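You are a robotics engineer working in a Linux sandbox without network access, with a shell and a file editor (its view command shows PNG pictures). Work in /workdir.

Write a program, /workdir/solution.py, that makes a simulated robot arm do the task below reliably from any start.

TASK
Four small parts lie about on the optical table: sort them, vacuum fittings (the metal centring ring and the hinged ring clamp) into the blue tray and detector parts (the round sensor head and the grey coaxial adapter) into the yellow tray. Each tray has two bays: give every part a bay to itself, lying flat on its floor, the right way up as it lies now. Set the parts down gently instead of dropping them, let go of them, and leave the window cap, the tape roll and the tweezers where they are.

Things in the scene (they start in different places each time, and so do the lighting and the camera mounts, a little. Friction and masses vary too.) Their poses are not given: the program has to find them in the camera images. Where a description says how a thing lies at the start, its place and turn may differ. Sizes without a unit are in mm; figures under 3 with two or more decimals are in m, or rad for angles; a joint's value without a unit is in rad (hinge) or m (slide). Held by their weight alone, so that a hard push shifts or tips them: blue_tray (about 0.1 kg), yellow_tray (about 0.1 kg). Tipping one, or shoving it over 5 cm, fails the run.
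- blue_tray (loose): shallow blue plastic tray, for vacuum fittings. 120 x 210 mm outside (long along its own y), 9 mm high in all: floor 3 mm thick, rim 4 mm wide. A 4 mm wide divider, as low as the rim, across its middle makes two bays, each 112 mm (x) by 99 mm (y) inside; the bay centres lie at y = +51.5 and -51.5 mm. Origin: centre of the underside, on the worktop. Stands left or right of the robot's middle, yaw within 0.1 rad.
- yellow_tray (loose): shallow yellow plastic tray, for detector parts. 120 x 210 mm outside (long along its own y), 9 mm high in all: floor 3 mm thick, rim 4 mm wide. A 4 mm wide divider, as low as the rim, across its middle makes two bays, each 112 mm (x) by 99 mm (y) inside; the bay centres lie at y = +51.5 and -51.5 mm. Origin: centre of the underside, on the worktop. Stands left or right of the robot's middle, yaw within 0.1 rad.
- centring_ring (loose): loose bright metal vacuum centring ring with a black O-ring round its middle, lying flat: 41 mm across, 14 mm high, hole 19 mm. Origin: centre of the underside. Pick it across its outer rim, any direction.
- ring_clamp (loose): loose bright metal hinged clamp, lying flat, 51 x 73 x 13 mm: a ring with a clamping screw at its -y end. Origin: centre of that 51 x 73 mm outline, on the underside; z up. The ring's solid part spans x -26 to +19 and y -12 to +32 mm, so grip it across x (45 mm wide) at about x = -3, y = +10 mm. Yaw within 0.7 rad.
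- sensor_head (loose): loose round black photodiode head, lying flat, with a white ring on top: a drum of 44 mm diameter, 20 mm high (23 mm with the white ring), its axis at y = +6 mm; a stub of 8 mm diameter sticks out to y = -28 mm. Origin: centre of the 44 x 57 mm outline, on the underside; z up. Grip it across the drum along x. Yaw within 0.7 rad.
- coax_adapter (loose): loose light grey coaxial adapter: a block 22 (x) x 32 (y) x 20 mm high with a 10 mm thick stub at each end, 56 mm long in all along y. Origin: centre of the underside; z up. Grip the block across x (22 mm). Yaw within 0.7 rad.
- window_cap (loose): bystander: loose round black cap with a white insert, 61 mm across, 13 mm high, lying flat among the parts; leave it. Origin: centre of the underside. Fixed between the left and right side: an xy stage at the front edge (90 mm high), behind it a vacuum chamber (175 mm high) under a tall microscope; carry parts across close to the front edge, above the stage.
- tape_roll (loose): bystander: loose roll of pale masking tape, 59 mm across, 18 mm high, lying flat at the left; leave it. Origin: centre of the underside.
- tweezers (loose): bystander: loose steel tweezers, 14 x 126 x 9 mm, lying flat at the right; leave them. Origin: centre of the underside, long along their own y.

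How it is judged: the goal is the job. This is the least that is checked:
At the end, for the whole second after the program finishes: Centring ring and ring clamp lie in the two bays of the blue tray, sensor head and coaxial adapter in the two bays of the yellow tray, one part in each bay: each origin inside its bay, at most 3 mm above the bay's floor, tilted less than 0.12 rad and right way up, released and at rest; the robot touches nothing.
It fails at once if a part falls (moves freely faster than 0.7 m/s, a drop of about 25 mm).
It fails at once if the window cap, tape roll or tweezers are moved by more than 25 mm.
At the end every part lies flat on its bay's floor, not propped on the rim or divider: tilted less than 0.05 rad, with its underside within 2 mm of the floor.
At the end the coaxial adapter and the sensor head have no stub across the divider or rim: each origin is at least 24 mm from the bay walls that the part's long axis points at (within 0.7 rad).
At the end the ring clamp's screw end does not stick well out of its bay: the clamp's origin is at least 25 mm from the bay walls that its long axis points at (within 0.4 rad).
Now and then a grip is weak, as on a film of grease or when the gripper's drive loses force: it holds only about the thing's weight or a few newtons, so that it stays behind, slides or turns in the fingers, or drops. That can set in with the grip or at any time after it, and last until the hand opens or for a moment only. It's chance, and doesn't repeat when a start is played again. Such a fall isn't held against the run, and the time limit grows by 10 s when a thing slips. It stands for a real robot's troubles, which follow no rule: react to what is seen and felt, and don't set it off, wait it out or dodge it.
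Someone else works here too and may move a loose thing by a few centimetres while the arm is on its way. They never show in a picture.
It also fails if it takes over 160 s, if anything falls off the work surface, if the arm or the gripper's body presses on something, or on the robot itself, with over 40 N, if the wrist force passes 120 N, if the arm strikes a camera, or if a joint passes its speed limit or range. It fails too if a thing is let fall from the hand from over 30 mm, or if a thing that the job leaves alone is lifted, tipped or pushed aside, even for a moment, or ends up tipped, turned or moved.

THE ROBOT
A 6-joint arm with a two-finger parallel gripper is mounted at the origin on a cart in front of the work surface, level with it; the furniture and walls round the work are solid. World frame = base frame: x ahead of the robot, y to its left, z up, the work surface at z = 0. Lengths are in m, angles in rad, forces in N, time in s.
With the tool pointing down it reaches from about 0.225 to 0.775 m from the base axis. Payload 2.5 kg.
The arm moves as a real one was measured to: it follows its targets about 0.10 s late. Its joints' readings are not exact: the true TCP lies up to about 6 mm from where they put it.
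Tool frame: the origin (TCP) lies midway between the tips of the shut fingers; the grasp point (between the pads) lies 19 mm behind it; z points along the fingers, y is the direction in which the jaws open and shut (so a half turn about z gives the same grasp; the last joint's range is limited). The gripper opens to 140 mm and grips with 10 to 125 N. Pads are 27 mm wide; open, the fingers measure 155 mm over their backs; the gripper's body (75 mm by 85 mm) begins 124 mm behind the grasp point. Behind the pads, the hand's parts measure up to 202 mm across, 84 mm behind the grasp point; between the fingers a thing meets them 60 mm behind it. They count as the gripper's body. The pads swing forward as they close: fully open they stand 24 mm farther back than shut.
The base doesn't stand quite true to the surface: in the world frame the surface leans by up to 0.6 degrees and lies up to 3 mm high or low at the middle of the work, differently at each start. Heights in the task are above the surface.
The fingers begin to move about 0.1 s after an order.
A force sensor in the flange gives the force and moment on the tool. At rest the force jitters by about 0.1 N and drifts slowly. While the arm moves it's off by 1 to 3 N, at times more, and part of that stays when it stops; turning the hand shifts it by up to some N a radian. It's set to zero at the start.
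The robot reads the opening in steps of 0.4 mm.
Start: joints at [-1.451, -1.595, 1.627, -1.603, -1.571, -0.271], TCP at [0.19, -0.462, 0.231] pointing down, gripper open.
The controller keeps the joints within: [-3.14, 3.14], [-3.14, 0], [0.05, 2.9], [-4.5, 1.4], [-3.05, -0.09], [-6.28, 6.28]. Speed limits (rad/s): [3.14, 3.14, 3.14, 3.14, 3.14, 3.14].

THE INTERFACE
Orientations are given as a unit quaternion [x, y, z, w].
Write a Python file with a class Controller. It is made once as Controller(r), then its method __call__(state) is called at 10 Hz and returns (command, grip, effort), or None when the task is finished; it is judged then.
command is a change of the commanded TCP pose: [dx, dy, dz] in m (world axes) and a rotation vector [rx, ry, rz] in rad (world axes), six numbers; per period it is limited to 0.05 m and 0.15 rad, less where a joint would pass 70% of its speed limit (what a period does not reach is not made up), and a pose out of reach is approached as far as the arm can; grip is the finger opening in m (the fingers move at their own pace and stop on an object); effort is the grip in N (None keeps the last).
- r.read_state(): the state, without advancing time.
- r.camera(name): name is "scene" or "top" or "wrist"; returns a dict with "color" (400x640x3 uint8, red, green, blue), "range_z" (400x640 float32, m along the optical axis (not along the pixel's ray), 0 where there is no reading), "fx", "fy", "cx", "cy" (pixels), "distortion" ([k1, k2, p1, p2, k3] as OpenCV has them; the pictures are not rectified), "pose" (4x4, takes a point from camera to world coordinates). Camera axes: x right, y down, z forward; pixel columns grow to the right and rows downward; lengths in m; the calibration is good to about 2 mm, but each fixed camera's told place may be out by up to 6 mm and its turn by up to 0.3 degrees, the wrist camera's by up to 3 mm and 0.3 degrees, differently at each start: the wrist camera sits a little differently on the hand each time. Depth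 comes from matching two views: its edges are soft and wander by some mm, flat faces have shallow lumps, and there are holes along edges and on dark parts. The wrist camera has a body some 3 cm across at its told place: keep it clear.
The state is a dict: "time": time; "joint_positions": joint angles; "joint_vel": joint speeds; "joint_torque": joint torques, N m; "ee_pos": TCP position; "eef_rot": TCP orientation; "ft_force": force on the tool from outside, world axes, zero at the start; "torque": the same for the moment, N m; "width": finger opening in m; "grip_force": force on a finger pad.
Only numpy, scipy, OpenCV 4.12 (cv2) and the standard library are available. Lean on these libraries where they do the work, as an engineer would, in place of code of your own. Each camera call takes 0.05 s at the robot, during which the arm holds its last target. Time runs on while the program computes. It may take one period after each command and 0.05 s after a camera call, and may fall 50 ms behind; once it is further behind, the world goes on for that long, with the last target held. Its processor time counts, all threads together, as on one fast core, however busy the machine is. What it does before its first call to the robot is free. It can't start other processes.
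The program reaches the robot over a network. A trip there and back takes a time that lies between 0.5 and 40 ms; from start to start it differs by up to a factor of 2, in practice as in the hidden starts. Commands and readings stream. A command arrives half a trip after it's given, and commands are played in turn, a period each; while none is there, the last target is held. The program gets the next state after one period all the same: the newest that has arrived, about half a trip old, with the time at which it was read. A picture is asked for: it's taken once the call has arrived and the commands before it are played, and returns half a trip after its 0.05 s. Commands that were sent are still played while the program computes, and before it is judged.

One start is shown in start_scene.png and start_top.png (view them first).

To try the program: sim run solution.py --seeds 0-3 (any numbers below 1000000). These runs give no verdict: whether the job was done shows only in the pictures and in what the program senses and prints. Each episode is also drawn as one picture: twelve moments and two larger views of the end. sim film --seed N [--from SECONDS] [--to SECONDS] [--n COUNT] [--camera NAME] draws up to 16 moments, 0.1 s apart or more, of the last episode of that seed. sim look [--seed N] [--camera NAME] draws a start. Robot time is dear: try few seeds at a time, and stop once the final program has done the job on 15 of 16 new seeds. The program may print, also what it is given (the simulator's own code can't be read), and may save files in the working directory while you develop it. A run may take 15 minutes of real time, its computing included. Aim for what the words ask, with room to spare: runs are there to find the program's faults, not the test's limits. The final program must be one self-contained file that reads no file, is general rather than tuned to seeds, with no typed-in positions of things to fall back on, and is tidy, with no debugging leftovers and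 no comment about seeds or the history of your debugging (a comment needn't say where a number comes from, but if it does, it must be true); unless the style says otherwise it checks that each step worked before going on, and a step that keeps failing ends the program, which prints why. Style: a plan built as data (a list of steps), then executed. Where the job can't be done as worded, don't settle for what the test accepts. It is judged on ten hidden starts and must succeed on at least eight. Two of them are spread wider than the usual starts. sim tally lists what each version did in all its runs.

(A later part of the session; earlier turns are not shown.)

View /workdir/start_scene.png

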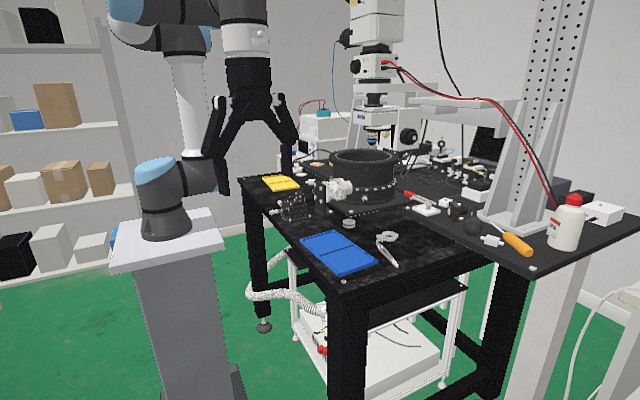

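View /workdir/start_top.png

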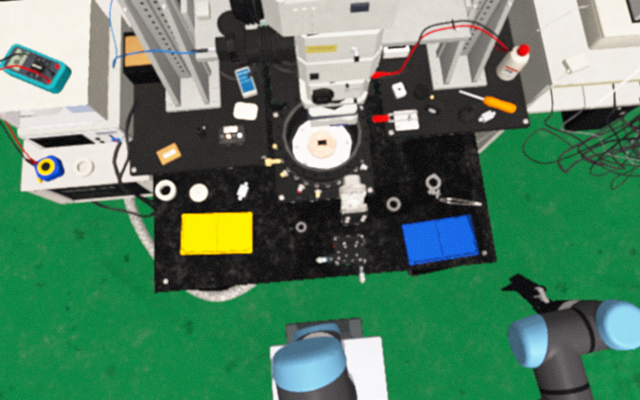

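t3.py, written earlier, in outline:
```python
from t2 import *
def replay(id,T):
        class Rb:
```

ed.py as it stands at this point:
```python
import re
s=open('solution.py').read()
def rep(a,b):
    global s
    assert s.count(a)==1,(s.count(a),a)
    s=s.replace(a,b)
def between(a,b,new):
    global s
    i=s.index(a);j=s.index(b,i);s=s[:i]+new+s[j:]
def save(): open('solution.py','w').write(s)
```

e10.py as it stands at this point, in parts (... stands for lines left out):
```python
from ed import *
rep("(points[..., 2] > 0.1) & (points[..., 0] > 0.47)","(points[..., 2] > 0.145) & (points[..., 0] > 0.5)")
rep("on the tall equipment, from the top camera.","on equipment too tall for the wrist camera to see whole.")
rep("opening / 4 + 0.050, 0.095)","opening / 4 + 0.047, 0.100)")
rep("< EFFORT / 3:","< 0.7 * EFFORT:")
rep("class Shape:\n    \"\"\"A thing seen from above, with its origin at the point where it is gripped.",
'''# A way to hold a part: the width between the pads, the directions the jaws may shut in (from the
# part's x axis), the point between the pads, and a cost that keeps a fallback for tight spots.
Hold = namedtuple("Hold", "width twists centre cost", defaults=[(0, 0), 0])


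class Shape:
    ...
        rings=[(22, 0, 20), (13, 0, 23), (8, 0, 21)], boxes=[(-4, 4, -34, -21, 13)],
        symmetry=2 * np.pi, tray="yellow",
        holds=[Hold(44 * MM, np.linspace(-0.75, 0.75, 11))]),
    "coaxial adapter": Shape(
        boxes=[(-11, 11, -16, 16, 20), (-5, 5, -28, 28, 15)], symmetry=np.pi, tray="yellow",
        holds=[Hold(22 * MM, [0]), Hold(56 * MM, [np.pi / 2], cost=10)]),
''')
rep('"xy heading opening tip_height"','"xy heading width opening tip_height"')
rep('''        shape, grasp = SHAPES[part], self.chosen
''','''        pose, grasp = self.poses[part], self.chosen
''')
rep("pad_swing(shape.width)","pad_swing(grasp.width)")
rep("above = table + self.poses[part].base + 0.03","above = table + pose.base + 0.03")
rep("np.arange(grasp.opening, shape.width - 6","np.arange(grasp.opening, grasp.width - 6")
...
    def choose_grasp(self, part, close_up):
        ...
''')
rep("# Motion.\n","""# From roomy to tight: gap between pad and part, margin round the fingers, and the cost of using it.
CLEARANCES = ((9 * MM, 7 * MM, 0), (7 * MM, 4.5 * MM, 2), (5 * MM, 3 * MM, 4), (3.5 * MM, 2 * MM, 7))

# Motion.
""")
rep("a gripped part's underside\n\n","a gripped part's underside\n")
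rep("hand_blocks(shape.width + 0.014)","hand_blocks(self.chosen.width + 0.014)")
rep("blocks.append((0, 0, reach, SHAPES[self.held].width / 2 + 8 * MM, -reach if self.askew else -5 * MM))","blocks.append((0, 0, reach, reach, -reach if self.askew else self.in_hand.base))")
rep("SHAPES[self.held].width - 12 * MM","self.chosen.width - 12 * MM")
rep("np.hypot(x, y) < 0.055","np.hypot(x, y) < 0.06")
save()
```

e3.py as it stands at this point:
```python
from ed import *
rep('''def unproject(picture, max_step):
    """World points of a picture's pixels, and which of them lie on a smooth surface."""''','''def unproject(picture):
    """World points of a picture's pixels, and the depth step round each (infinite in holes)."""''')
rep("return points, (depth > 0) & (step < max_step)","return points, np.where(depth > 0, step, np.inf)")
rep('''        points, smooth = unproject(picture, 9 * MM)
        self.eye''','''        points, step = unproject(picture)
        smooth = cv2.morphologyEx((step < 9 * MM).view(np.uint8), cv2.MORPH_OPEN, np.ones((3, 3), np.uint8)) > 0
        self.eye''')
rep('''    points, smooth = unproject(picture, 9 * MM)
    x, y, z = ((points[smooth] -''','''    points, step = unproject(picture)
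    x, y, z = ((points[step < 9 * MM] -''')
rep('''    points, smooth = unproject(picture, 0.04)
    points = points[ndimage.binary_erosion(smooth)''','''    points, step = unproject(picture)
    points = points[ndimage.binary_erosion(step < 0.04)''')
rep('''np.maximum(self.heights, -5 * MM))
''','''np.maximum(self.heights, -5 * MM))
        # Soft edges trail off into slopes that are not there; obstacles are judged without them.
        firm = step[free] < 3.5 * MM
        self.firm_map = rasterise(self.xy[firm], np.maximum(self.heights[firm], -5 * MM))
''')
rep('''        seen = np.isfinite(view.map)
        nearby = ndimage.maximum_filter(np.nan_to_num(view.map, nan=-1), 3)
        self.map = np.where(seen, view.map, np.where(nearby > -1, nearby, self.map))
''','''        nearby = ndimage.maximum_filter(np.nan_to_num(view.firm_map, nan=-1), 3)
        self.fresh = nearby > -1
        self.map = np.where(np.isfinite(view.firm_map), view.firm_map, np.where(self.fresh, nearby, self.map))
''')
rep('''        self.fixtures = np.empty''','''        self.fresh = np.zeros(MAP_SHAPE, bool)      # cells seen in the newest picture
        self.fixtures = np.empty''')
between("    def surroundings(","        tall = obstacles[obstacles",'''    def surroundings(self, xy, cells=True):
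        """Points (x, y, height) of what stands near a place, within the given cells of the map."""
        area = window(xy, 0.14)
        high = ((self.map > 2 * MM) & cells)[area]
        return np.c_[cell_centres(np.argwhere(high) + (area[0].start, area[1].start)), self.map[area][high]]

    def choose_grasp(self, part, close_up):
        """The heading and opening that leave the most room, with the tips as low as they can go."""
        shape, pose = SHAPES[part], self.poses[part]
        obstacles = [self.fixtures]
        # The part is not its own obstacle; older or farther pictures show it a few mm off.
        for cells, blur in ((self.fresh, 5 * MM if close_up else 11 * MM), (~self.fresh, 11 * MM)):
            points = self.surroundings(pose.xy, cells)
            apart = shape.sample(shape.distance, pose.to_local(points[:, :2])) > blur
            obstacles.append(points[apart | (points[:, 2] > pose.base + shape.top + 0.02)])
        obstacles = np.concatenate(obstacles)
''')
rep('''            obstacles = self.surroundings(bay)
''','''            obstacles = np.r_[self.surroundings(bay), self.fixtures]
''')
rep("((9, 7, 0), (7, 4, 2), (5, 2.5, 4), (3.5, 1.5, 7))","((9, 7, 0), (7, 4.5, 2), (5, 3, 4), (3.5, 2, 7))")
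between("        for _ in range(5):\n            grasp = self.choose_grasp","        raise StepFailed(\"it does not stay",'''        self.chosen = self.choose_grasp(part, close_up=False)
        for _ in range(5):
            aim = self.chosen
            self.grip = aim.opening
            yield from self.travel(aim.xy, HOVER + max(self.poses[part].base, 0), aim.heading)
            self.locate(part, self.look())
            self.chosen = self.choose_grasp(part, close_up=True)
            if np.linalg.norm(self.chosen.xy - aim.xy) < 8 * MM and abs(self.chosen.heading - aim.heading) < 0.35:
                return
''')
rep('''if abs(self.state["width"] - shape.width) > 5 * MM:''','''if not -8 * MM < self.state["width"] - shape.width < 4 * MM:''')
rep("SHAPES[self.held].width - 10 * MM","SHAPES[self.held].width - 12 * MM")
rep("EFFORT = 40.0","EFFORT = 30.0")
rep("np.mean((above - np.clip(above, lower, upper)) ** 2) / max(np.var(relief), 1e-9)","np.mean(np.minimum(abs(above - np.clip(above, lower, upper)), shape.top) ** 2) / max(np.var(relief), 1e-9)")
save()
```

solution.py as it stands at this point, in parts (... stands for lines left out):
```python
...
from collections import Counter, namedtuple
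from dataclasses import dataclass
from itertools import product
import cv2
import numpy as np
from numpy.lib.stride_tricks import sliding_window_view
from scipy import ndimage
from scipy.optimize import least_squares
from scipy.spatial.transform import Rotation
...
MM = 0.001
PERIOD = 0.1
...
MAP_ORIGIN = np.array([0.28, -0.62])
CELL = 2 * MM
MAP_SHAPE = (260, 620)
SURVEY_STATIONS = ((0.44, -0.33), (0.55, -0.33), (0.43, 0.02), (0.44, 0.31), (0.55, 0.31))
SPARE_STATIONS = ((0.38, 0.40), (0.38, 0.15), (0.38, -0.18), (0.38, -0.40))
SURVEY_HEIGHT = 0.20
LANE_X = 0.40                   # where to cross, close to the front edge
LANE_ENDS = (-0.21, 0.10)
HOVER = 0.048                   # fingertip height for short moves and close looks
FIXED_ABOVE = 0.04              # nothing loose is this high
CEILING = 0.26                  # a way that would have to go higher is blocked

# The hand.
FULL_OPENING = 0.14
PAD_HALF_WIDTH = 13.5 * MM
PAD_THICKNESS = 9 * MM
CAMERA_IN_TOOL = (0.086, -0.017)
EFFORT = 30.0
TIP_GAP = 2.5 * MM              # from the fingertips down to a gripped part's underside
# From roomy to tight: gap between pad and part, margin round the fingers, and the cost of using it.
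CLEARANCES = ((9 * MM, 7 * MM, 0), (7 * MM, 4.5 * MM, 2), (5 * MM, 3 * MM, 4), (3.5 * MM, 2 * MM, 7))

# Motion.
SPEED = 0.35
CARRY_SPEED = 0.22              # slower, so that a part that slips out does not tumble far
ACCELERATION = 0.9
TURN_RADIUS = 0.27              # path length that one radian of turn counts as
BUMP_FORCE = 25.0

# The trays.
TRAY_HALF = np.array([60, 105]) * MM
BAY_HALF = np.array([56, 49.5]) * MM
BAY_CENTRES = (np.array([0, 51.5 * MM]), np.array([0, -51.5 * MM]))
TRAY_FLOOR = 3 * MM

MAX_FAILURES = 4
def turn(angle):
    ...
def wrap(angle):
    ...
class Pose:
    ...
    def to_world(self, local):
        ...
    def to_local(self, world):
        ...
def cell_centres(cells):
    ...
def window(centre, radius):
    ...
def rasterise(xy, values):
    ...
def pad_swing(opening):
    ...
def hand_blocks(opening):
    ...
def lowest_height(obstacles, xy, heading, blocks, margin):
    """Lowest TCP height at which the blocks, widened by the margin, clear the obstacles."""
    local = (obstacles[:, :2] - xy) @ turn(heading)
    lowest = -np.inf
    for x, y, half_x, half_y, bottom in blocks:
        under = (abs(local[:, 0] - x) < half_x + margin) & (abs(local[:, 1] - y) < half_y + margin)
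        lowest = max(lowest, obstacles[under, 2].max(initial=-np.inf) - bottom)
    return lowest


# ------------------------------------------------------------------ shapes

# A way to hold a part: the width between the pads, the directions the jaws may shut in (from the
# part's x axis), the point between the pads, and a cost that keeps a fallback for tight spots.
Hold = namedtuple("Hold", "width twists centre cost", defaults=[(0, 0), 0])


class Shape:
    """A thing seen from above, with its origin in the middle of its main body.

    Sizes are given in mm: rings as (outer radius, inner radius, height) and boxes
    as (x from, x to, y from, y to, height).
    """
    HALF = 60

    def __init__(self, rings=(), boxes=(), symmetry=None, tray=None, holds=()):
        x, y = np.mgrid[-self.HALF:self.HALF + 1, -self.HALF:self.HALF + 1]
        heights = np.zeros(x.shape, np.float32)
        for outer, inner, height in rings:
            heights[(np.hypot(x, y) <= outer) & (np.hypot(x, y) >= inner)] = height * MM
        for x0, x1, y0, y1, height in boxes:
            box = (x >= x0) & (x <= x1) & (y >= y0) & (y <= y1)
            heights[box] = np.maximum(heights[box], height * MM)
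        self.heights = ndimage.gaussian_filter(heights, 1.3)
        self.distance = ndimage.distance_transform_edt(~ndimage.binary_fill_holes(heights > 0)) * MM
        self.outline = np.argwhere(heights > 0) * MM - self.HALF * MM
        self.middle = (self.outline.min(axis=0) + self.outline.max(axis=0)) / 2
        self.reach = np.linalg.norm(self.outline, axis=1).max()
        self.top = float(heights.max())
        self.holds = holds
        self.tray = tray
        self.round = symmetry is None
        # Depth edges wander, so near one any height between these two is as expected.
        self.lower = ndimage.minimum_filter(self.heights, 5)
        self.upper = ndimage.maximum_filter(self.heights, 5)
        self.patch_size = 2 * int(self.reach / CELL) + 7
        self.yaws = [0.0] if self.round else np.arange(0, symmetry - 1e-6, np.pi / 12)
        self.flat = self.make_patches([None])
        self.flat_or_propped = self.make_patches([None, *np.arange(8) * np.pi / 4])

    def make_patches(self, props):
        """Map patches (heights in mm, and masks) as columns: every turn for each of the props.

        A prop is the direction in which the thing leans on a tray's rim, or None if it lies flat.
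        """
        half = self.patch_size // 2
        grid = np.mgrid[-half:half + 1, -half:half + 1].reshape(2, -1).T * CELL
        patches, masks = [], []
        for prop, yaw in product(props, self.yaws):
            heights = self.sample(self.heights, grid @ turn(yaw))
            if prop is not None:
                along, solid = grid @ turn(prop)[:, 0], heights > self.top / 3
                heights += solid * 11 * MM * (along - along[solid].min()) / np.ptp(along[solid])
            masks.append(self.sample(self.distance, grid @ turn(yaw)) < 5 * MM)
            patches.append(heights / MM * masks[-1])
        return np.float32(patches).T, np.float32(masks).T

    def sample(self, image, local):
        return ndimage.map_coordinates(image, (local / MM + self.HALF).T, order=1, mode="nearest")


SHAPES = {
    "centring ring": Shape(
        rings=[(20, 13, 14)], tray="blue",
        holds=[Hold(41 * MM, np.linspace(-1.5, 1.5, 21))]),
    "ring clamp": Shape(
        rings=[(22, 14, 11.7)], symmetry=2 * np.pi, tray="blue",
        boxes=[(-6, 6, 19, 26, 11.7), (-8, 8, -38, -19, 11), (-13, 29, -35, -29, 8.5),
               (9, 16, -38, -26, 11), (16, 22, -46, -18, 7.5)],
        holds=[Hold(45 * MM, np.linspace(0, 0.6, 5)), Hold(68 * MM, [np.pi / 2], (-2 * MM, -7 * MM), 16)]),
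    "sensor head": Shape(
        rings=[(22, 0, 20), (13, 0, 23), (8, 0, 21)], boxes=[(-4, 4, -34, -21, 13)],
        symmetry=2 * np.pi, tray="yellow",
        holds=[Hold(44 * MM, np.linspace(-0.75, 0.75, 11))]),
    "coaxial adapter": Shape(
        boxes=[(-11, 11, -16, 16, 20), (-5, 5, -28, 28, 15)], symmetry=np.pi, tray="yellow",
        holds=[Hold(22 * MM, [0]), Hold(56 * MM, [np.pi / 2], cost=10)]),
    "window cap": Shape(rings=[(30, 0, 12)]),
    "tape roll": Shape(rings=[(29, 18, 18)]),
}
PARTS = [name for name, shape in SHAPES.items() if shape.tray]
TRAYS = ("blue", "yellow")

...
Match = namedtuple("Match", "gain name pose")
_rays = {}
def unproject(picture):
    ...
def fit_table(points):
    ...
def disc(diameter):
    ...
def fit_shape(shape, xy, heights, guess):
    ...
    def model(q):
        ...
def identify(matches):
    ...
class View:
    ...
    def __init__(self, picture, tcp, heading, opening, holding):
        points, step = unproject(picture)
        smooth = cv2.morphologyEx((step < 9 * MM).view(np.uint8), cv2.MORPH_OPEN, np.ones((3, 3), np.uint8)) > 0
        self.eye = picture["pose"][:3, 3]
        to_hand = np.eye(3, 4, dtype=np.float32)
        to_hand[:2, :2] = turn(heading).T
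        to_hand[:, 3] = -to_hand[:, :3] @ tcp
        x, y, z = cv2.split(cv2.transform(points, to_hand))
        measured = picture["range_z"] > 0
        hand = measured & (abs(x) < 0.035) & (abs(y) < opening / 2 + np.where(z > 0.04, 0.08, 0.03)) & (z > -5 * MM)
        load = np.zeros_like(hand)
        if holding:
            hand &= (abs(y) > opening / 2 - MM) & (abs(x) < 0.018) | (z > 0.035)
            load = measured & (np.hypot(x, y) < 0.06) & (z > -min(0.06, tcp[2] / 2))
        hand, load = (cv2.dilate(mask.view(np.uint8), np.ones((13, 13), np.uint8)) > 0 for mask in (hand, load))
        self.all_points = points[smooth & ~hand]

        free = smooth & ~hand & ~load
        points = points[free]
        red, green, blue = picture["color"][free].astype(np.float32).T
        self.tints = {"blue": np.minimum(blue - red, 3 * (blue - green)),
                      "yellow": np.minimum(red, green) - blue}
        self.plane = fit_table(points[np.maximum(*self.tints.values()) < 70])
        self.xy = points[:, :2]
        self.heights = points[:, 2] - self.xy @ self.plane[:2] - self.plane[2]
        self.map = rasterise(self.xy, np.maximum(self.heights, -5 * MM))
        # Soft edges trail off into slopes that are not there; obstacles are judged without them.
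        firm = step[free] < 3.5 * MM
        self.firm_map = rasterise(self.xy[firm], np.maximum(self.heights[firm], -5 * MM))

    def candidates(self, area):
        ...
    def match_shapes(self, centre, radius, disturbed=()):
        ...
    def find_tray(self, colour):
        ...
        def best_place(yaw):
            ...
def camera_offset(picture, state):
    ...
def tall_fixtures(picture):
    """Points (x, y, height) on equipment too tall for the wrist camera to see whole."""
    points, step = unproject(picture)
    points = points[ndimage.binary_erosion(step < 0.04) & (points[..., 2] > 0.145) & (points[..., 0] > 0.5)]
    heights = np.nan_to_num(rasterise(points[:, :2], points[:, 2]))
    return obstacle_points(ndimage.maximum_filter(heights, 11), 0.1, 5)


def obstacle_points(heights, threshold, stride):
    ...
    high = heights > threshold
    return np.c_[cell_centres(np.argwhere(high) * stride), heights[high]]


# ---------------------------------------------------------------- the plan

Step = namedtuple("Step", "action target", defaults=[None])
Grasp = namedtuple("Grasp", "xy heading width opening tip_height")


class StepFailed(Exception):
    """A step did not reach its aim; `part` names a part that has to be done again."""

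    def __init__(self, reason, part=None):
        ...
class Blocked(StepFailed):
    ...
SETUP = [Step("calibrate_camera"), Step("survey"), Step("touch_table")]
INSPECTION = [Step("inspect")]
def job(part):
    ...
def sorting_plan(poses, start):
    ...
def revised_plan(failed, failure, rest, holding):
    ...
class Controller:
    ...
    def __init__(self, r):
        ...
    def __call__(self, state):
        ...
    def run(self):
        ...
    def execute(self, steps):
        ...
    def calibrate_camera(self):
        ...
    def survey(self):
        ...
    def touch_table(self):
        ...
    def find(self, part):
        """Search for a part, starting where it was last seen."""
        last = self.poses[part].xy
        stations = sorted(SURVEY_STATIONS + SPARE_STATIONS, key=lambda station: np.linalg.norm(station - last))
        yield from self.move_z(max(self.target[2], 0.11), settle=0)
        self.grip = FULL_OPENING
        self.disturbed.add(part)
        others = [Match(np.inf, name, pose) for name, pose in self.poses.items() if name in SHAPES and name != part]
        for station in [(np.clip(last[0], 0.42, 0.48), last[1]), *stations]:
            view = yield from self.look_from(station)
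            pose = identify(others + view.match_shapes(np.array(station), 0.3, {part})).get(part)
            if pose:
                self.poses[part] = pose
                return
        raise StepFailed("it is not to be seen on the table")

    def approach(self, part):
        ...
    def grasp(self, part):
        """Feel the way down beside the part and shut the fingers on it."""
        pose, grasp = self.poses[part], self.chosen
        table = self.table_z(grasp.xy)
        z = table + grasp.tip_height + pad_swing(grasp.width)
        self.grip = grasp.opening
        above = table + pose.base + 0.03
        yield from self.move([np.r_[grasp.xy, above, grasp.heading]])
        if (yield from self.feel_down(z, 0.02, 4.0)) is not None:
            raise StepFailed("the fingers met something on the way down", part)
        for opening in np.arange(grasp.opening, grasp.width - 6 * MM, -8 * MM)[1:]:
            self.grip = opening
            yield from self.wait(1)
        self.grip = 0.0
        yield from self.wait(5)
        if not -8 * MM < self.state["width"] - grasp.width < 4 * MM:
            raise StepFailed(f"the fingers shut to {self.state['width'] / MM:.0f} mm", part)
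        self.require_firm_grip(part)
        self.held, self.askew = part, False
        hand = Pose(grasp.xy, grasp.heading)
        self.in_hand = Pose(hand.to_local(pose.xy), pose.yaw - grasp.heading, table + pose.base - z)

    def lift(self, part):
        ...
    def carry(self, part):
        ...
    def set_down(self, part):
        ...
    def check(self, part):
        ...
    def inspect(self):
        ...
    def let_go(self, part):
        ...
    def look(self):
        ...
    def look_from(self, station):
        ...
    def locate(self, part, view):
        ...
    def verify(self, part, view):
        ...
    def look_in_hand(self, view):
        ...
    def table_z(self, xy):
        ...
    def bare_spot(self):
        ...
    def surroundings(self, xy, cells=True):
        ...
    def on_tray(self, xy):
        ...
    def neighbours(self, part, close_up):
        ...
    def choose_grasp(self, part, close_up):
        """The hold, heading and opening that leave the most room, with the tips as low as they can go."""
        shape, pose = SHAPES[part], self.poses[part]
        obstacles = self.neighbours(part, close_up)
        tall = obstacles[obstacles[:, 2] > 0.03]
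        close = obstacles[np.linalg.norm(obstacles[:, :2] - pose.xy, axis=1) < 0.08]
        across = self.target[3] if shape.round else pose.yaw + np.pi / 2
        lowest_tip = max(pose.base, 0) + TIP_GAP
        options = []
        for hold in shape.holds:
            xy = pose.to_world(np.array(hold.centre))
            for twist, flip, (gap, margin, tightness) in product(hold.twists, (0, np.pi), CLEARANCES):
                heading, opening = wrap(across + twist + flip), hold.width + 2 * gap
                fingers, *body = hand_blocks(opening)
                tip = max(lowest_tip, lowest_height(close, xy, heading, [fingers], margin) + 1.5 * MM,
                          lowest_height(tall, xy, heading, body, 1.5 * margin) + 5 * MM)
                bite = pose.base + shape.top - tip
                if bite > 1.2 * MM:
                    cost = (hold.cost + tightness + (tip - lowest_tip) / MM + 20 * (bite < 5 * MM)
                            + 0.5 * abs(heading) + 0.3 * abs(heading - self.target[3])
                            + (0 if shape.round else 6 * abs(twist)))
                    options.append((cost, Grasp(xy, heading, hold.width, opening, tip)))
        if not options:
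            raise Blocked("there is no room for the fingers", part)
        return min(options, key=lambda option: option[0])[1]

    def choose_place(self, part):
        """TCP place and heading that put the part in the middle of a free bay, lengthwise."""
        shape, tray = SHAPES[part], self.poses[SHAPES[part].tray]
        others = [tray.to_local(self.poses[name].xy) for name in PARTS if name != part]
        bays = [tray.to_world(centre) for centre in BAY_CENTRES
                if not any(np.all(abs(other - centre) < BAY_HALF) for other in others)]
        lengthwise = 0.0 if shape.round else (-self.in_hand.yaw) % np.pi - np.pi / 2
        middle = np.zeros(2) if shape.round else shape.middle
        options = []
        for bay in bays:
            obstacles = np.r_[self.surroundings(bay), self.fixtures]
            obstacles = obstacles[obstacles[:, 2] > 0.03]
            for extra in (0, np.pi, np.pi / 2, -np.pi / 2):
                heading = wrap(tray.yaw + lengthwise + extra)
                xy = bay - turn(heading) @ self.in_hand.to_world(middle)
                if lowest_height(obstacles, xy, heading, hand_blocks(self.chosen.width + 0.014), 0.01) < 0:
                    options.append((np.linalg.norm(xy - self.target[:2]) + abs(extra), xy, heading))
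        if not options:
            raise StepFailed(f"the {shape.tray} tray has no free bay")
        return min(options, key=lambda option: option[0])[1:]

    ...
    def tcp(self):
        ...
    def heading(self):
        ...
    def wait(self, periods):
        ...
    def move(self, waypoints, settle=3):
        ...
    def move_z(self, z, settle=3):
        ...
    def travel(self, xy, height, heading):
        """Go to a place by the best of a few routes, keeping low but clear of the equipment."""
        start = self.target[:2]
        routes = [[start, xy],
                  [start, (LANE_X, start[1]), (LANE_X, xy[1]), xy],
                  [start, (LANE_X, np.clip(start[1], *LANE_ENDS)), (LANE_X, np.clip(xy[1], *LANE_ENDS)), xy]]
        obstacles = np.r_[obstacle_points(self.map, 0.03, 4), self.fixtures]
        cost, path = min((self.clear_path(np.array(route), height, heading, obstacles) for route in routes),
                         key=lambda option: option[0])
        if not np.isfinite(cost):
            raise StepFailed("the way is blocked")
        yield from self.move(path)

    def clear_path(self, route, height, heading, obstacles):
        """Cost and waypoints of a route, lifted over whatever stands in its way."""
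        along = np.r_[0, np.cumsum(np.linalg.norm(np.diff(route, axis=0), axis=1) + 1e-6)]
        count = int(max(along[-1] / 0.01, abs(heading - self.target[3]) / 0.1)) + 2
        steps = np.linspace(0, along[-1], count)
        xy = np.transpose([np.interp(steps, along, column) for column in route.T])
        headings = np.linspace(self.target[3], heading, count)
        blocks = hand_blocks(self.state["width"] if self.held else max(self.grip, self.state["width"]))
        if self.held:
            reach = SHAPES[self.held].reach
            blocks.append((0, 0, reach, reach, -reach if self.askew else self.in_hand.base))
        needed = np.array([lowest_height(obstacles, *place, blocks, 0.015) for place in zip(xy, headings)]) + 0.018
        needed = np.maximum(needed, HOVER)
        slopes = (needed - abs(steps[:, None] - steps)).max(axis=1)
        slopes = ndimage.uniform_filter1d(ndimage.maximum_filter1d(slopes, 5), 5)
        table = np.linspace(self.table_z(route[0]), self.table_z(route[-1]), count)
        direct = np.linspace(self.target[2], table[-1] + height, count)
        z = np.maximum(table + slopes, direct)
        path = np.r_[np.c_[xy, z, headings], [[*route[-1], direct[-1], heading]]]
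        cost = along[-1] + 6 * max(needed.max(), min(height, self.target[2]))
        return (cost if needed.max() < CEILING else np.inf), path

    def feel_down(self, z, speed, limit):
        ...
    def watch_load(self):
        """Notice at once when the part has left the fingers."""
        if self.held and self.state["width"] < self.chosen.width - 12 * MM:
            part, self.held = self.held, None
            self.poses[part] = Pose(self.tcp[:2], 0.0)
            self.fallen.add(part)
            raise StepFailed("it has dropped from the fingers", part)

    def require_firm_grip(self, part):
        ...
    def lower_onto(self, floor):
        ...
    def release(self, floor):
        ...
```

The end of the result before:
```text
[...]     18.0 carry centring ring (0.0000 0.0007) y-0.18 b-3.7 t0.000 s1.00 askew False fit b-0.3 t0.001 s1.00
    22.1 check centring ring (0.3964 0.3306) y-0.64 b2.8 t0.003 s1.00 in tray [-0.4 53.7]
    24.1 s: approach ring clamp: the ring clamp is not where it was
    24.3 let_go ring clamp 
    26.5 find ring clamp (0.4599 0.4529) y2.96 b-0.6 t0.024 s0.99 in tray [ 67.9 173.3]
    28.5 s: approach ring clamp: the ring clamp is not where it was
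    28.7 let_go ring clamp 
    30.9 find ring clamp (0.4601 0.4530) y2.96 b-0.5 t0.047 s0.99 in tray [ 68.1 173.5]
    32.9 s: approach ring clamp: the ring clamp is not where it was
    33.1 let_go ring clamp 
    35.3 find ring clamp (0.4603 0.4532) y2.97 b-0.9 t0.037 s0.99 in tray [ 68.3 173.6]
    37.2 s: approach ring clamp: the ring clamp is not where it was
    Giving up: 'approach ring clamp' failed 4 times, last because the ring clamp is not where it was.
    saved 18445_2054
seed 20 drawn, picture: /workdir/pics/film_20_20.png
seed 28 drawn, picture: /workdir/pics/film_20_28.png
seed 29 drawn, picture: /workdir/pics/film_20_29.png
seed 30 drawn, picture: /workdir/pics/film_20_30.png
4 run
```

```bash
cd /workdir; cat > t4.py <<'E'
from t3 import *
C,v,c=replay('18445_2052',52.1)
part='sensor head';p=C.poses[part]=S.identify(v.match_shapes(np.array([.63,.2]),.2,{part}))[part]
C.poses['blue']=C.poses['yellow']=S.Pose(np.zeros(2),0)
g=C.choose_grasp(part,0);print(g)
f=C.fixtures;print(np.round(f[(f[:,1]>.08)&(f[:,0]<.74)],3).tolist())
C2,v,c2=replay('18445_2054',24.2)
cells=v.candidates(S.window(np.array([.46,.45]),.11));print(len(cells))
m=v.map;im=hcol(np.nan_to_num(m),np.isfinite(m),-.005,.025);im[tuple(cells.T)]//=2
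w=S.window(np.array([.46,.45]),.1)
print(S.fit_shape(S.SHAPES['ring clamp'],v.xy,v.heights,S.Pose(np.array([.46,.453]),2.96)))
print(v.match_shapes(np.array([.46,.45]),.11))
cv2.imwrite('m.png',np.hstack([cv2.resize(im[w][::-1,::-1],(400,400),interpolation=0),c2['color'][...,::-1]]))
d=pickle.load(open('d/p0.pkl','rb'));Y=np.zeros((700,1400,3),np.uint8)
for n,col in(('top',(0,255,255)),('scene',(255,255,0))):
    P,st=S.unproject(d[n]);q=P[(st<.04)&(P[...,0]>.55)&(P[...,0]<.8)&(abs(P[...,1])<.34)&(P[...,2]>0)&(P[...,2]<.69)]
    for a in q:cv2.circle(Y,(int(350-a[1]*1000),int(699-a[2]*1000)),1,col,-1)
    for a in q[q[:,1]>.06]:cv2.circle(Y,(int(300+a[0]*1000),int(699-a[2]*1000)),1,col,-1)
Y[99::100]|=80;Y[:,50:700:100]|=80;Y[:,800::100]|=80
cv2.imwrite('m2.png',Y)
E
python3 t4.py
```

View /workdir/m.png

View /workdir/m2.png

```text
Grasp(xy=array([0.63543265, 0.19542515]), heading=np.float64(2.0944609795137783), width=0.044, opening=0.057999999999999996, tip_height=np.float64(0.0026566380153222827))
[[0.641, 0.081, 0.165], [0.651, 0.081, 0.171], [0.661, 0.081, 0.176], [0.671, 0.081, 0.774], [0.671, 0.091, 0.772], [0.671, 0.101, 0.77], [0.681, 0.081, 0.774], [0.681, 0.091, 0.772], [0.681, 0.101, 0.77], [0.681, 0.111, 0.604], [0.691, 0.081, 0.774], [0.691, 0.091, 0.772], [0.691, 0.101, 0.77], [0.691, 0.111, 0.621], [0.691, 0.121, 0.619], [0.701, 0.081, 0.625], [0.701, 0.091, 0.628], [0.701, 0.101, 0.628], [0.701, 0.111, 0.628], [0.701, 0.121, 0.627], [0.701, 0.131, 0.618], [0.701, 0.141, 0.618], [0.701, 0.151, 0.612], [0.711, 0.081, 0.628], [0.711, 0.091, 0.63], [0.711, 0.101, 0.63], [0.711, 0.111, 0.63], [0.711, 0.121, 0.629], [0.711, 0.131, 0.621], [0.711, 0.141, 0.62], [0.711, 0.151, 0.615], [0.711, 0.161, 0.613], [0.721, 0.081, 0.629], [0.721, 0.091, 0.63], [0.721, 0.101, 0.63], [0.721, 0.111, 0.63], [0.721, 0.121, 0.629], [0.721, 0.131, 0.621], [0.721, 0.141, 0.62], [0.721, 0.151, 0.616], [0.721, 0.161, 0.613], [0.731, 0.081, 0.629], [0.731, 0.091, 0.63], [0.731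, 0.101, 0.63], [0.731, 0.111, 0.63], [0.731, 0.121, 0.629], [0.731, 0.131, 0.621], [0.731, 0.141, 0.62], [0.731, 0.151, 0.616], [0.731, 0.161, 0.613]]
288
Pose(xy=array([0.45898424, 0.45089325]), yaw=np.float64(2.954130837060739), base=np.float64(-0.00022918659982209565), tilt=np.float64(0.024095627373783617), score=np.float64(0.500304712313244))
[]
```

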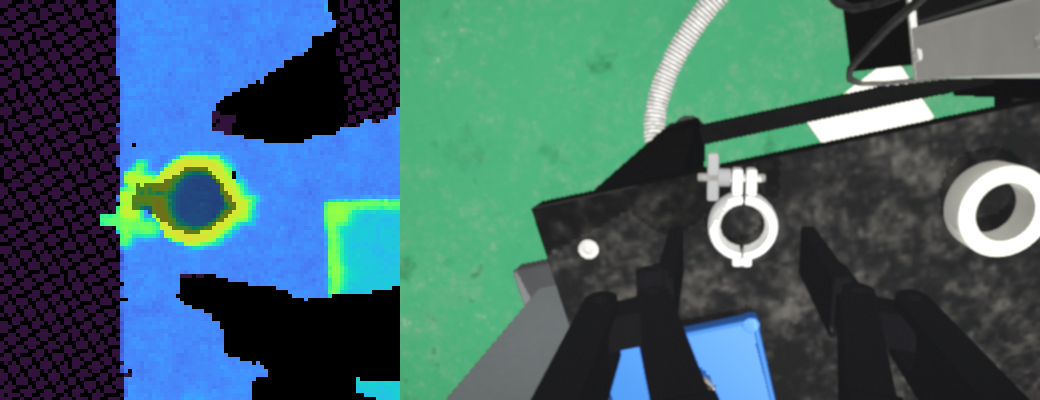

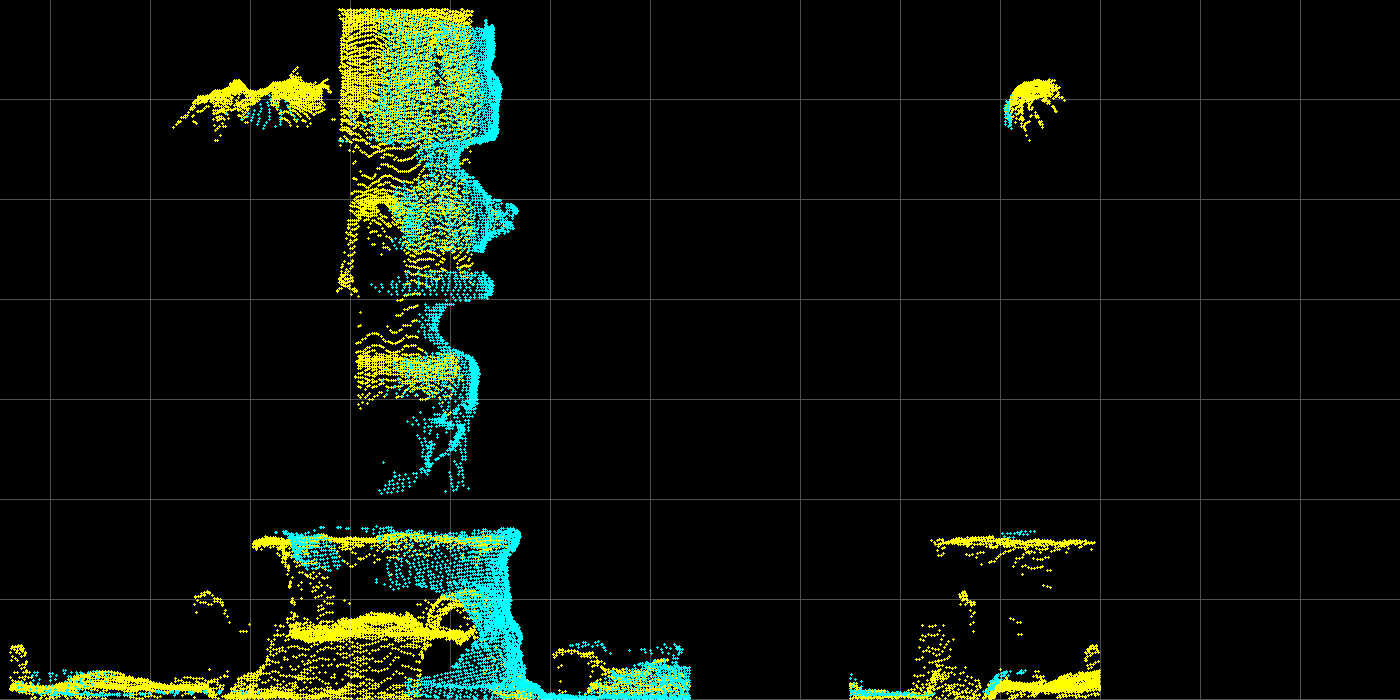

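```bash
cd /workdir; cat > e12.py <<'E'
from ed import *
between("# A way to hold a part","class Shape:","")
rep("with its origin in the middle of its main body.","with its origin at the point where it is gripped.")
rep("tray=None, holds=()","tray=None, width=0, twists=(0,)")
rep("        self.holds = holds\n","        self.width = width * MM     # between the pads\n        self.twists = twists        # directions the jaws may shut in, from its x axis\n")
between('SHAPES = {','    "window cap"','''SHAPES = {
    "centring ring": Shape(
        rings=[(20, 13, 14)],
        tray="blue", width=41, twists=np.linspace(-1.5, 1.5, 21)),
    "ring clamp": Shape(
        rings=[(22, 14, 11.7)],
        boxes=[(-6, 6, 19, 26, 11.7), (-8, 8, -38, -19, 11), (-13, 29, -35, -29, 8.5),
               (9, 16, -38, -26, 11), (16, 22, -46, -18, 7.5)],
        symmetry=2 * np.pi, tray="blue", width=45, twists=np.linspace(-0.15, 0.6, 6)),
    "sensor head": Shape(
        rings=[(22, 0, 20), (13, 0, 23), (8, 0, 21)], boxes=[(-4, 4, -34, -21, 13)],
        symmetry=2 * np.pi, tray="yellow", width=44, twists=np.linspace(-0.75, 0.75, 11)),
    "coaxial adapter": Shape(
        boxes=[(-11, 11, -16, 16, 20), (-5, 5, -28, 28, 15)],
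        symmetry=np.pi, tray="yellow", width=22),
''')
rep("Sizes are given in mm: rings as","Sizes are in mm, as depth pictures show them: rings as")
rep("(outer radius, inner radius, height) and boxes\n    as (x from, x to, y from, y to, height).","(outer radius, inner radius,\n    height) and boxes as (x from, x to, y from, y to, height). It looks the same again\n    after a turn by `symmetry`; None means round.")
between("        for hold in shape.holds:","        if not options:\n            raise Blocked",'''        for twist, flip, shift, (gap, margin, tightness) in product(shape.twists, (0, np.pi), SHIFTS, CLEARANCES):
            heading, opening = wrap(across + twist + flip), shape.width + 2 * gap
            xy = pose.xy + turn(heading) @ (shift, 0)
            cost = (tightness + abs(shift) / MM + 0.5 * abs(heading) + 0.3 * abs(heading - self.target[3])
                    + (0 if shape.round else 6 * abs(twist)))
            if options and cost > min(option[0] for option in options):
                continue
            fingers, *body = hand_blocks(opening)
            tip = max(lowest_tip, lowest_height(close, xy, heading, [fingers], margin) + 1.5 * MM,
                      lowest_height(tall, xy, heading, body, 1.5 * margin) + 5 * MM,
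                      lowest_height(towering, xy, heading, body, TRAVEL_MARGIN + 8 * MM))
            bite = pose.base + shape.top - tip
            if bite > 1.2 * MM:
                cost += (tip - lowest_tip) / MM + 20 * (bite < 5 * MM)
                options.append((cost, Grasp(xy, heading, opening, tip)))
''')
rep("        close = obstacles[np.linalg.norm(obstacles[:, :2] - pose.xy, axis=1) < 0.08]","        towering = obstacles[obstacles[:, 2] > 0.22]\n        close = obstacles[np.linalg.norm(obstacles[:, :2] - pose.xy, axis=1) < 0.06]")
rep("The hold, heading and opening","The heading and opening")
rep('"xy heading width opening tip_height"','"xy heading opening tip_height"')
rep("pose, grasp = self.poses[part], self.chosen","width, pose, grasp = SHAPES[part].width, self.poses[part], self.chosen")
import ed
ed.s=ed.s.replace("grasp.width","width")
rep("hand_blocks(self.chosen.width + 0.014)","hand_blocks(shape.width + 0.014)")
rep("self.chosen.width - 12 * MM","SHAPES[self.held].width - 12 * MM")
rep("(3.5 * MM, 2 * MM, 7))\n","(3.5 * MM, 2 * MM, 7))\nSHIFTS = (0, 5 * MM, -5 * MM)   # how far off their middle the pads may take a part\n")
rep("BUMP_FORCE = 25.0\n","TRAVEL_MARGIN = 15 * MM\nBUMP_FORCE = 25.0\n")
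rep("np.hypot(x, y) < 0.06","np.hypot(x, y) < 0.058")
# fixtures
rep('''    points = points[ndimage.binary_erosion(step < 0.04) & (points[..., 2] > 0.145) & (points[..., 0] > 0.5)]
''','''    x, _, z = cv2.split(points)
    points = points[ndimage.binary_erosion(step < 0.04) & (x > 0.5) & (z > 0.145) & (z < HEADROOM)]
''')
rep("CEILING = 0.26 ","HEADROOM = 0.52                 # the arm stays below this at the back of the table\nCEILING = 0.26 ")
# off-table points
rep('''        self.xy = points[:, :2]
        self.heights = points[:, 2] - self.xy @ self.plane[:2] - self.plane[2]
        self.map = rasterise(self.xy, np.maximum(self.heights, -5 * MM))
''','''        heights = points[:, 2] - points[:, :2] @ self.plane[:2] - self.plane[2]
        on_table = heights > -3 * MM
        self.xy, self.heights = points[on_table, :2], heights[on_table]
        self.tints = {colour: tint[on_table] for colour, tint in tints.items()}
        self.map = rasterise(self.xy, self.heights)
''')
rep('''        self.tints = {"blue": np.minimum(blue - red, 3 * (blue - green)),
                      "yellow": np.minimum(red, green) - blue}
        self.plane = fit_table(points[np.maximum(*self.tints.values()) < 70])''','''        tints = {"blue": np.minimum(blue - red, 3 * (blue - green)), "yellow": np.minimum(red, green) - blue}
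        self.plane = fit_table(points[np.maximum(*tints.values()) < 70])''')
rep("firm = step[free] < 3.5 * MM","firm = step[free][on_table] < 3.5 * MM")
rep("np.maximum(self.heights[firm], -5 * MM))","self.heights[firm])")
# routes
rep('''        cost, path = min((self.clear_path(np.array(route), height, heading, obstacles) for route in routes),
                         key=lambda option: option[0])
        if not np.isfinite(cost):
            raise StepFailed("the way is blocked")
        yield from self.move(path)

    def clear_path(self, route, height, heading, obstacles):
        """Cost and waypoints of a route, lifted over whatever stands in its way."""''','''        for turning in ((0, 1), (0, 0.3), (0.7, 1)):
            cost, path = min((self.clear_path(np.array(route), height, heading, turning, obstacles)
                              for route in routes), key=lambda option: option[0])
            if np.isfinite(cost):
                return (yield from self.move(path))
        raise StepFailed("the way is blocked")

    def clear_path(self, route, height, heading, turning, obstacles):
        """Cost and waypoints of a route, lifted over whatever stands in its way.

        The hand turns between the two shares of the way given in `turning`.
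        """''')
rep("abs(heading - self.target[3]) / 0.1)) + 2","abs(heading - self.target[3]) / np.ptp(turning) / 0.1)) + 2")
rep("headings = np.linspace(self.target[3], heading, count)","headings = np.interp(np.linspace(0, 1, count), turning, (self.target[3], heading))")
rep('''        needed = np.array([lowest_height(obstacles, *place, blocks, 0.015) for place in zip(xy, headings)]) + 0.018
        needed = np.maximum(needed, HOVER)
''','''        needed = [lowest_height(obstacles, *place, blocks, TRAVEL_MARGIN) for place in zip(xy, headings)]
        needed = np.maximum(np.add(needed, TRAVEL_MARGIN), HOVER)
''')
rep("TRAVEL_MARGIN = 15 * MM","TRAVEL_MARGIN = 16 * MM")
save()
E
python3 e12.py; sed -i '/^f=C.fixtures/d;/^d=pickle/,$d' t4.py; python3 t4.py; cat solution.py devtail.py > dev.py; F='^       [a-z]* *[a-z]*\(|set_down|calibrate|survey $|lift|carry .*False';  sim run dev.py --seeds 8,20,30,37 | grep -Ev "$F"
```

```text
Grasp(xy=array([0.63543265, 0.19542515]), heading=np.float64(-1.0471316740760148), opening=0.057999999999999996, tip_height=np.float64(0.0026566380153222827))
288
Pose(xy=array([0.45901646, 0.4508438 ]), yaw=np.float64(2.9557121000698388), base=np.float64(-0.00022142032491877397), tilt=np.float64(0.022844356962754407), score=np.float64(0.9673403318352408))
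[Match(gain=np.float64(9859.23619154216), name='ring clamp', pose=Pose(xy=array([0.45904966, 0.45084305]), yaw=np.float64(2.957180395500968), base=np.float64(-0.00017595758350483947), tilt=np.float64(0.024497950409893596), score=np.float64(0.9666293573508594)))]
seed 8: ran (65.68 s, 0.95 s of it while the program computed)
  peaks (forces smoothed over 0.04 s; joint_speed as a share of its limit): {'wrist_N': 14.66, 'joint_speed': 0.42}; upsets: ['centring_ring was moved 16 mm at 24.0 s']
  printed:
    12.3 touch_table [-0.8  1.4  1.9]
    13.8 approach ring clamp (0.6084 0.3431) y0.62 b-0.1 t0.018 s0.96 h-0.95 o63 tip2.5
    16.7 grasp ring clamp w41.6 f29.9
    23.4 check ring clamp (0.4532 0.2893) y1.67 b2.9 t0.022 s0.97 in tray [-10.2 -55.1]
    25.0 approach sensor head (0.4801 0.1632) y-0.46 b-0.1 t0.014 s1.00 h1.11 o62 tip2.5
    27.9 grasp sensor head w42.0 f29.6
    36.2 check sensor head (0.4933 -0.3299) y-1.61 b2.9 t0.014 s1.00 in tray [ 6.3 51.1]
    37.4 approach coaxial adapter (0.4583 -0.2092) y1.35 b-0.0 t0.028 s1.00 h-0.22 o36 tip2.5
    40.4 grasp coaxial adapter w20.4 f30.4
    46.8 check coaxial adapter (0.4852 -0.4279) y1.60 b2.9 t0.010 s1.00 in tray [  0.2 -50.9]
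    50.6 approach centring ring (0.4623 0.0885) y0.05 b-0.0 t0.005 s1.00 h0.01 o59 tip2.5
    53.6 grasp centring ring w37.8 f29.2
    60.3 check centring ring (0.4560 0.3923) y-0.00 b3.0 t0.011 s1.00 in tray [-0.9 51.5]
    64.2 inspect 
    All four parts lie in their bays.
    saved 18746_2179
seed 20: ran (66.66 s, 1.18 s of it while the program computed)
  peaks (forces smoothed over 0.04 s; joint_speed as a share of its limit): {'wrist_N': 19.03, 'joint_speed': 0.43}; upsets: ['centring_ring was moved 26 mm at 1.4 s']
  printed:
    12.5 touch_table [-1.3  0.3  2.4]
    13.6 approach ring clamp (0.5272 0.3788) y-2.17 b-0.1 t0.027 s0.97 h-0.60 o63 tip2.5
    16.5 grasp ring clamp w41.6 f29.9
    25.3 check ring clamp (0.4138 -0.2792) y-1.56 b2.8 t0.025 s0.97 in tray [11.  55.4]
    26.4 approach centring ring (0.5056 -0.3521) y0.03 b0.0 t0.015 s1.00 h0.01 o59 tip2.5
    29.5 grasp centring ring w37.8 f29.3
    35.3 check centring ring (0.4035 -0.3819) y-0.25 b2.9 t0.005 s1.00 in tray [ -0.5 -48.9]
    37.1 approach coaxial adapter (0.5901 -0.3738) y2.74 b-0.2 t0.013 s1.00 h1.16 o40 tip2.5
    40.1 grasp coaxial adapter w20.4 f31.0
    49.3 check coaxial adapter (0.4219 0.2399) y1.76 b2.8 t0.023 s1.00 in tray [  0.5 -53.6]
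    50.9 approach sensor head (0.6359 0.1936) y-1.63 b-0.1 t0.010 s1.00 h-0.51 o62 tip2.5
    53.7 grasp sensor head w42.0 f29.8
    61.4 check sensor head (0.4173 0.3394) y-1.50 b3.0 t0.006 s1.00 in tray [ 6.5 52. ]
    65.1 inspect 
    All four parts lie in their bays.
    saved 18745_2180
seed 30: ran (70.84 s, 0.99 s of it while the program computed)
  peaks (forces smoothed over 0.04 s; joint_speed as a share of its limit): {'wrist_N': 18.73, 'joint_speed': 0.4}
  printed:
    12.3 touch_table [-0.5  0.4  0.7]
    13.1 approach centring ring (0.5153 0.3344) y-0.01 b0.1 t0.005 s1.00 h0.00 o59 tip2.6
    16.1 grasp centring ring w37.8 f29.3
    22.0 check centring ring (0.3968 0.3311) y-0.53 b2.9 t0.010 s1.00 in tray [-0.1 54.2]
    23.9 approach ring clamp (0.4590 0.4509) y2.95 b-0.1 t0.022 s0.97 h1.38 o63 tip2.5
    26.8 s: grasp ring clamp: the grip is weak
    27.7 let_go ring clamp 
    29.9 find ring clamp (0.4593 0.4532) y2.97 b-0.4 t0.030 s0.99 in tray [ 67.3 173.7]
    31.8 approach ring clamp (0.4580 0.4509) y2.96 b-0.1 t0.022 s0.96 h1.39 o63 tip2.5
    34.7 grasp ring clamp w41.6 f30.1
    42.5 check ring clamp (0.3894 0.2283) y1.60 b2.9 t0.025 s0.97 in tray [ -9.8 -54.4]
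    44.0 approach coaxial adapter (0.4624 0.0833) y2.06 b-0.3 t0.022 s1.00 h0.49 o40 tip2.5
    47.0 grasp coaxial adapter w20.4 f30.0
    54.7 check coaxial adapter (0.4265 -0.3278) y1.55 b2.8 t0.033 s1.00 in tray [ 0.4 51.3]
    56.1 approach sensor head (0.5499 -0.2498) y-0.87 b-0.1 t0.005 s1.00 h0.70 o62 tip2.5
    59.0 grasp sensor head w42.0 f29.9
    65.7 check sensor head (0.4237 -0.4286) y-1.64 b2.9 t0.015 s1.00 in tray [  5.8 -51.4]
    69.3 inspect 
    All four parts lie in their bays.
    saved 18746_2181
seed 37: ran (78.81 s, 1.05 s of it while the program computed)
  peaks (forces smoothed over 0.04 s; joint_speed as a share of its limit): {'wrist_N': 11.77, 'joint_speed': 0.38}
  printed:
    12.0 touch_table [-1.   1.1 -0.2]
    13.0 approach centring ring (0.6243 0.3276) y-0.17 b0.0 t0.006 s1.00 h0.00 o59 tip2.5
    16.0 grasp centring ring w37.8 f29.4
    24.8 check centring ring (0.4059 -0.3359) y0.02 b2.9 t0.016 s1.00 in tray [-0.  51.2]
    26.3 approach sensor head (0.5398 -0.3500) y-0.60 b-0.0 t0.008 s1.00 h0.97 o62 tip2.5
    29.4 grasp sensor head w42.0 f29.9
    38.2 check sensor head (0.4101 0.3069) y-1.66 b2.9 t0.008 s1.00 in tray [  7.3 -51.7]
    39.6 approach ring clamp (0.5032 0.1969) y-1.22 b-0.1 t0.024 s0.97 h0.35 o63 tip2.5
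    42.5 grasp ring clamp w41.6 f29.8
    51.1 check ring clamp (0.4201 -0.4324) y-1.52 b2.8 t0.020 s0.98 in tray [ 10.2 -48.1]
    54.1 approach coaxial adapter (0.4830 0.1209) y-0.01 b-0.0 t0.019 s1.00 h1.56 o40 tip2.5
    57.1 s: grasp coaxial adapter: the grip is weak
    58.0 let_go coaxial adapter 
    60.4 find coaxial adapter (0.4828 0.1219) y-0.01 b-0.3 t0.044 s1.00 in tray [  94.5 -230.3]
    62.5 approach coaxial adapter (0.4832 0.1207) y-0.01 b0.0 t0.020 s1.00 h1.57 o40 tip2.5
    65.4 grasp coaxial adapter w20.4 f30.0
    73.2 check coaxial adapter (0.4151 0.4077) y1.49 b2.8 t0.006 s1.00 in tray [ 1.1 50.9]
    77.3 inspect 
    All four parts lie in their bays.
    saved 18746_2183
seed 8 drawn, picture: /workdir/pics/film_24_8.png
seed 20 drawn, picture: /workdir/pics/film_24_20.png
seed 30 drawn, picture: /workdir/pics/film_24_30.png
seed 37 drawn, picture: /workdir/pics/film_24_37.png
4 run
```

```bash
cd /workdir; sed -i 's/max(self.target\[2\], 0.11), settle=0/max(self.target[2], 0.09), settle=0/' solution.py; rm d/r_*; grep -n -i "hold\b\|seed\|debug" solution.py; awk 'length>120{print FILENAME": "FNR}' solution.py; sed -n 1,75p solution.py; time sim run solution.py --seeds 1000-1007
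```

```text
442:def obstacle_points(heights, threshold, stride):
445:    high = heights > threshold
"""Sort four small parts into the bays of two trays.

The wrist camera's depth pictures are levelled into height maps, in which the
parts are recognised by their shape and the trays by their colour. The job is a
list of steps. Each step checks its result; when one fails, the rest of the list
is rebuilt, and when it keeps failing the program stops and says why.

Units are m, rad, N and s. "Height" is measured from the table, "z" in the world
frame. "Heading" is the direction of the tool's x axis, the camera's side; the
tool always points down.
"""
from collections import Counter, namedtuple
from dataclasses import dataclass
from itertools import product

import cv2
import numpy as np
from numpy.lib.stride_tricks import sliding_window_view
from scipy import ndimage
from scipy.optimize import least_squares
from scipy.spatial.transform import Rotation

cv2.setNumThreads(1)

MM = 0.001
PERIOD = 0.1

# The work area.
MAP_ORIGIN = np.array([0.28, -0.62])
CELL = 2 * MM
MAP_SHAPE = (260, 620)
SURVEY_STATIONS = ((0.44, -0.33), (0.55, -0.33), (0.43, 0.02), (0.44, 0.31), (0.55, 0.31))
SPARE_STATIONS = ((0.38, 0.40), (0.38, 0.15), (0.38, -0.18), (0.38, -0.40))
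SURVEY_HEIGHT = 0.20
LANE_X = 0.40                   # where to cross, close to the front edge
LANE_ENDS = (-0.21, 0.10)
HOVER = 0.048                   # fingertip height for short moves and close looks
FIXED_ABOVE = 0.04              # nothing loose is this high
HEADROOM = 0.52                 # the arm stays below this at the back of the table
CEILING = 0.26                  # a way that would have to go higher is blocked

# The hand.
FULL_OPENING = 0.14
PAD_HALF_WIDTH = 13.5 * MM
PAD_THICKNESS = 9 * MM
CAMERA_IN_TOOL = (0.086, -0.017)
EFFORT = 30.0
TIP_GAP = 2.5 * MM              # from the fingertips down to a gripped part's underside
# From roomy to tight: gap between pad and part, margin round the fingers, and the cost of using it.
CLEARANCES = ((9 * MM, 7 * MM, 0), (7 * MM, 4.5 * MM, 2), (5 * MM, 3 * MM, 4), (3.5 * MM, 2 * MM, 7))
SHIFTS = (0, 5 * MM, -5 * MM)   # how far off their middle the pads may take a part

# Motion.
SPEED = 0.35
CARRY_SPEED = 0.22              # slower, so that a part that slips out does not tumble far
ACCELERATION = 0.9
TURN_RADIUS = 0.27              # path length that one radian of turn counts as
TRAVEL_MARGIN = 16 * MM
BUMP_FORCE = 25.0

# The trays.
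TRAY_HALF = np.array([60, 105]) * MM
BAY_HALF = np.array([56, 49.5]) * MM
BAY_CENTRES = (np.array([0, 51.5 * MM]), np.array([0, -51.5 * MM]))
TRAY_FLOOR = 3 * MM

MAX_FAILURES = 4


# ---------------------------------------------------------------- geometry

def turn(angle):
    c, s = np.cos(angle), np.sin(angle)
    return np.array([[c, -s], [s, c]])

seed 1000: ran (70.31 s, 1.22 s of it while the program computed)
  peaks (forces smoothed over 0.04 s; joint_speed as a share of its limit): {'wrist_N': 16.2, 'joint_speed': 0.37}; upsets: ['centring_ring was moved 30 mm at 5.6 s']
  printed:
    All four parts lie in their bays.
seed 1001: ran (74.98 s, 1.13 s of it while the program computed)
  peaks (forces smoothed over 0.04 s; joint_speed as a share of its limit): {'wrist_N': 12.94, 'joint_speed': 0.42}; upsets: ['centring_ring was moved 31 mm at 8.4 s']
  printed:
    29.2 s: grasp coaxial adapter: the grip is weak
    All four parts lie in their bays.
seed 1002: ran (67.2 s, 1.33 s of it while the program computed)
  peaks (forces smoothed over 0.04 s; joint_speed as a share of its limit): {'wrist_N': 14.47, 'joint_speed': 0.4}
  printed:
    All four parts lie in their bays.
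seed 1003: ran (72.94 s, 1.32 s of it while the program computed)
  peaks (forces smoothed over 0.04 s; joint_speed as a share of its limit): {'wrist_N': 15.01, 'joint_speed': 0.4}; upsets: ['centring_ring was moved 34 mm at 6.0 s']
  printed:
    23.7 s: approach coaxial adapter: there is no room for the fingers
    All four parts lie in their bays.
seed 1004: ran (61.9 s, 0.83 s of it while the program computed)
  peaks (forces smoothed over 0.04 s; joint_speed as a share of its limit): {'wrist_N': 12.84, 'joint_speed': 0.32}; upsets: ['centring_ring was moved 32 mm at 7.5 s']
  printed:
    All four parts lie in their bays.
seed 1005: ran (79.18 s, 0.93 s of it while the program computed)
  peaks (forces smoothed over 0.04 s; joint_speed as a share of its limit): {'wrist_N': 13.21, 'joint_speed': 0.47}
  printed:
    16.9 s: grasp sensor head: the grip is weak
    All four parts lie in their bays.
seed 1006: ran (71.03 s, 1.13 s of it while the program computed)
  peaks (forces smoothed over 0.04 s; joint_speed as a share of its limit): {'wrist_N': 21.34, 'joint_speed': 0.39}; upsets: ['centring_ring was moved 27 mm at 2.8 s']
  printed:
    All four parts lie in their bays.
seed 1007: ran (62.75 s, 1.04 s of it while the program computed)
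  peaks (forces smoothed over 0.04 s; joint_speed as a share of its limit): {'wrist_N': 17.79, 'joint_speed': 0.37}; upsets: ['centring_ring was moved 19 mm at 1.7 s']
  printed:
    All four parts lie in their bays.
seed 1000 drawn, picture: /workdir/pics/film_32_1000.png
seed 1001 drawn, picture: /workdir/pics/film_32_1001.png
seed 1002 drawn, picture: /workdir/pics/film_32_1002.png
seed 1003 drawn, picture: /workdir/pics/film_32_1003.png
seed 1004 drawn, picture: /workdir/pics/film_32_1004.png
seed 1005 drawn, picture: /workdir/pics/film_32_1005.png
seed 1006 drawn, picture: /workdir/pics/film_32_1006.png
seed 1007 drawn, picture: /workdir/pics/film_32_1007.png
8 run

real	9m49.677s
user	0m0.070s
sys	0m0.021s
```

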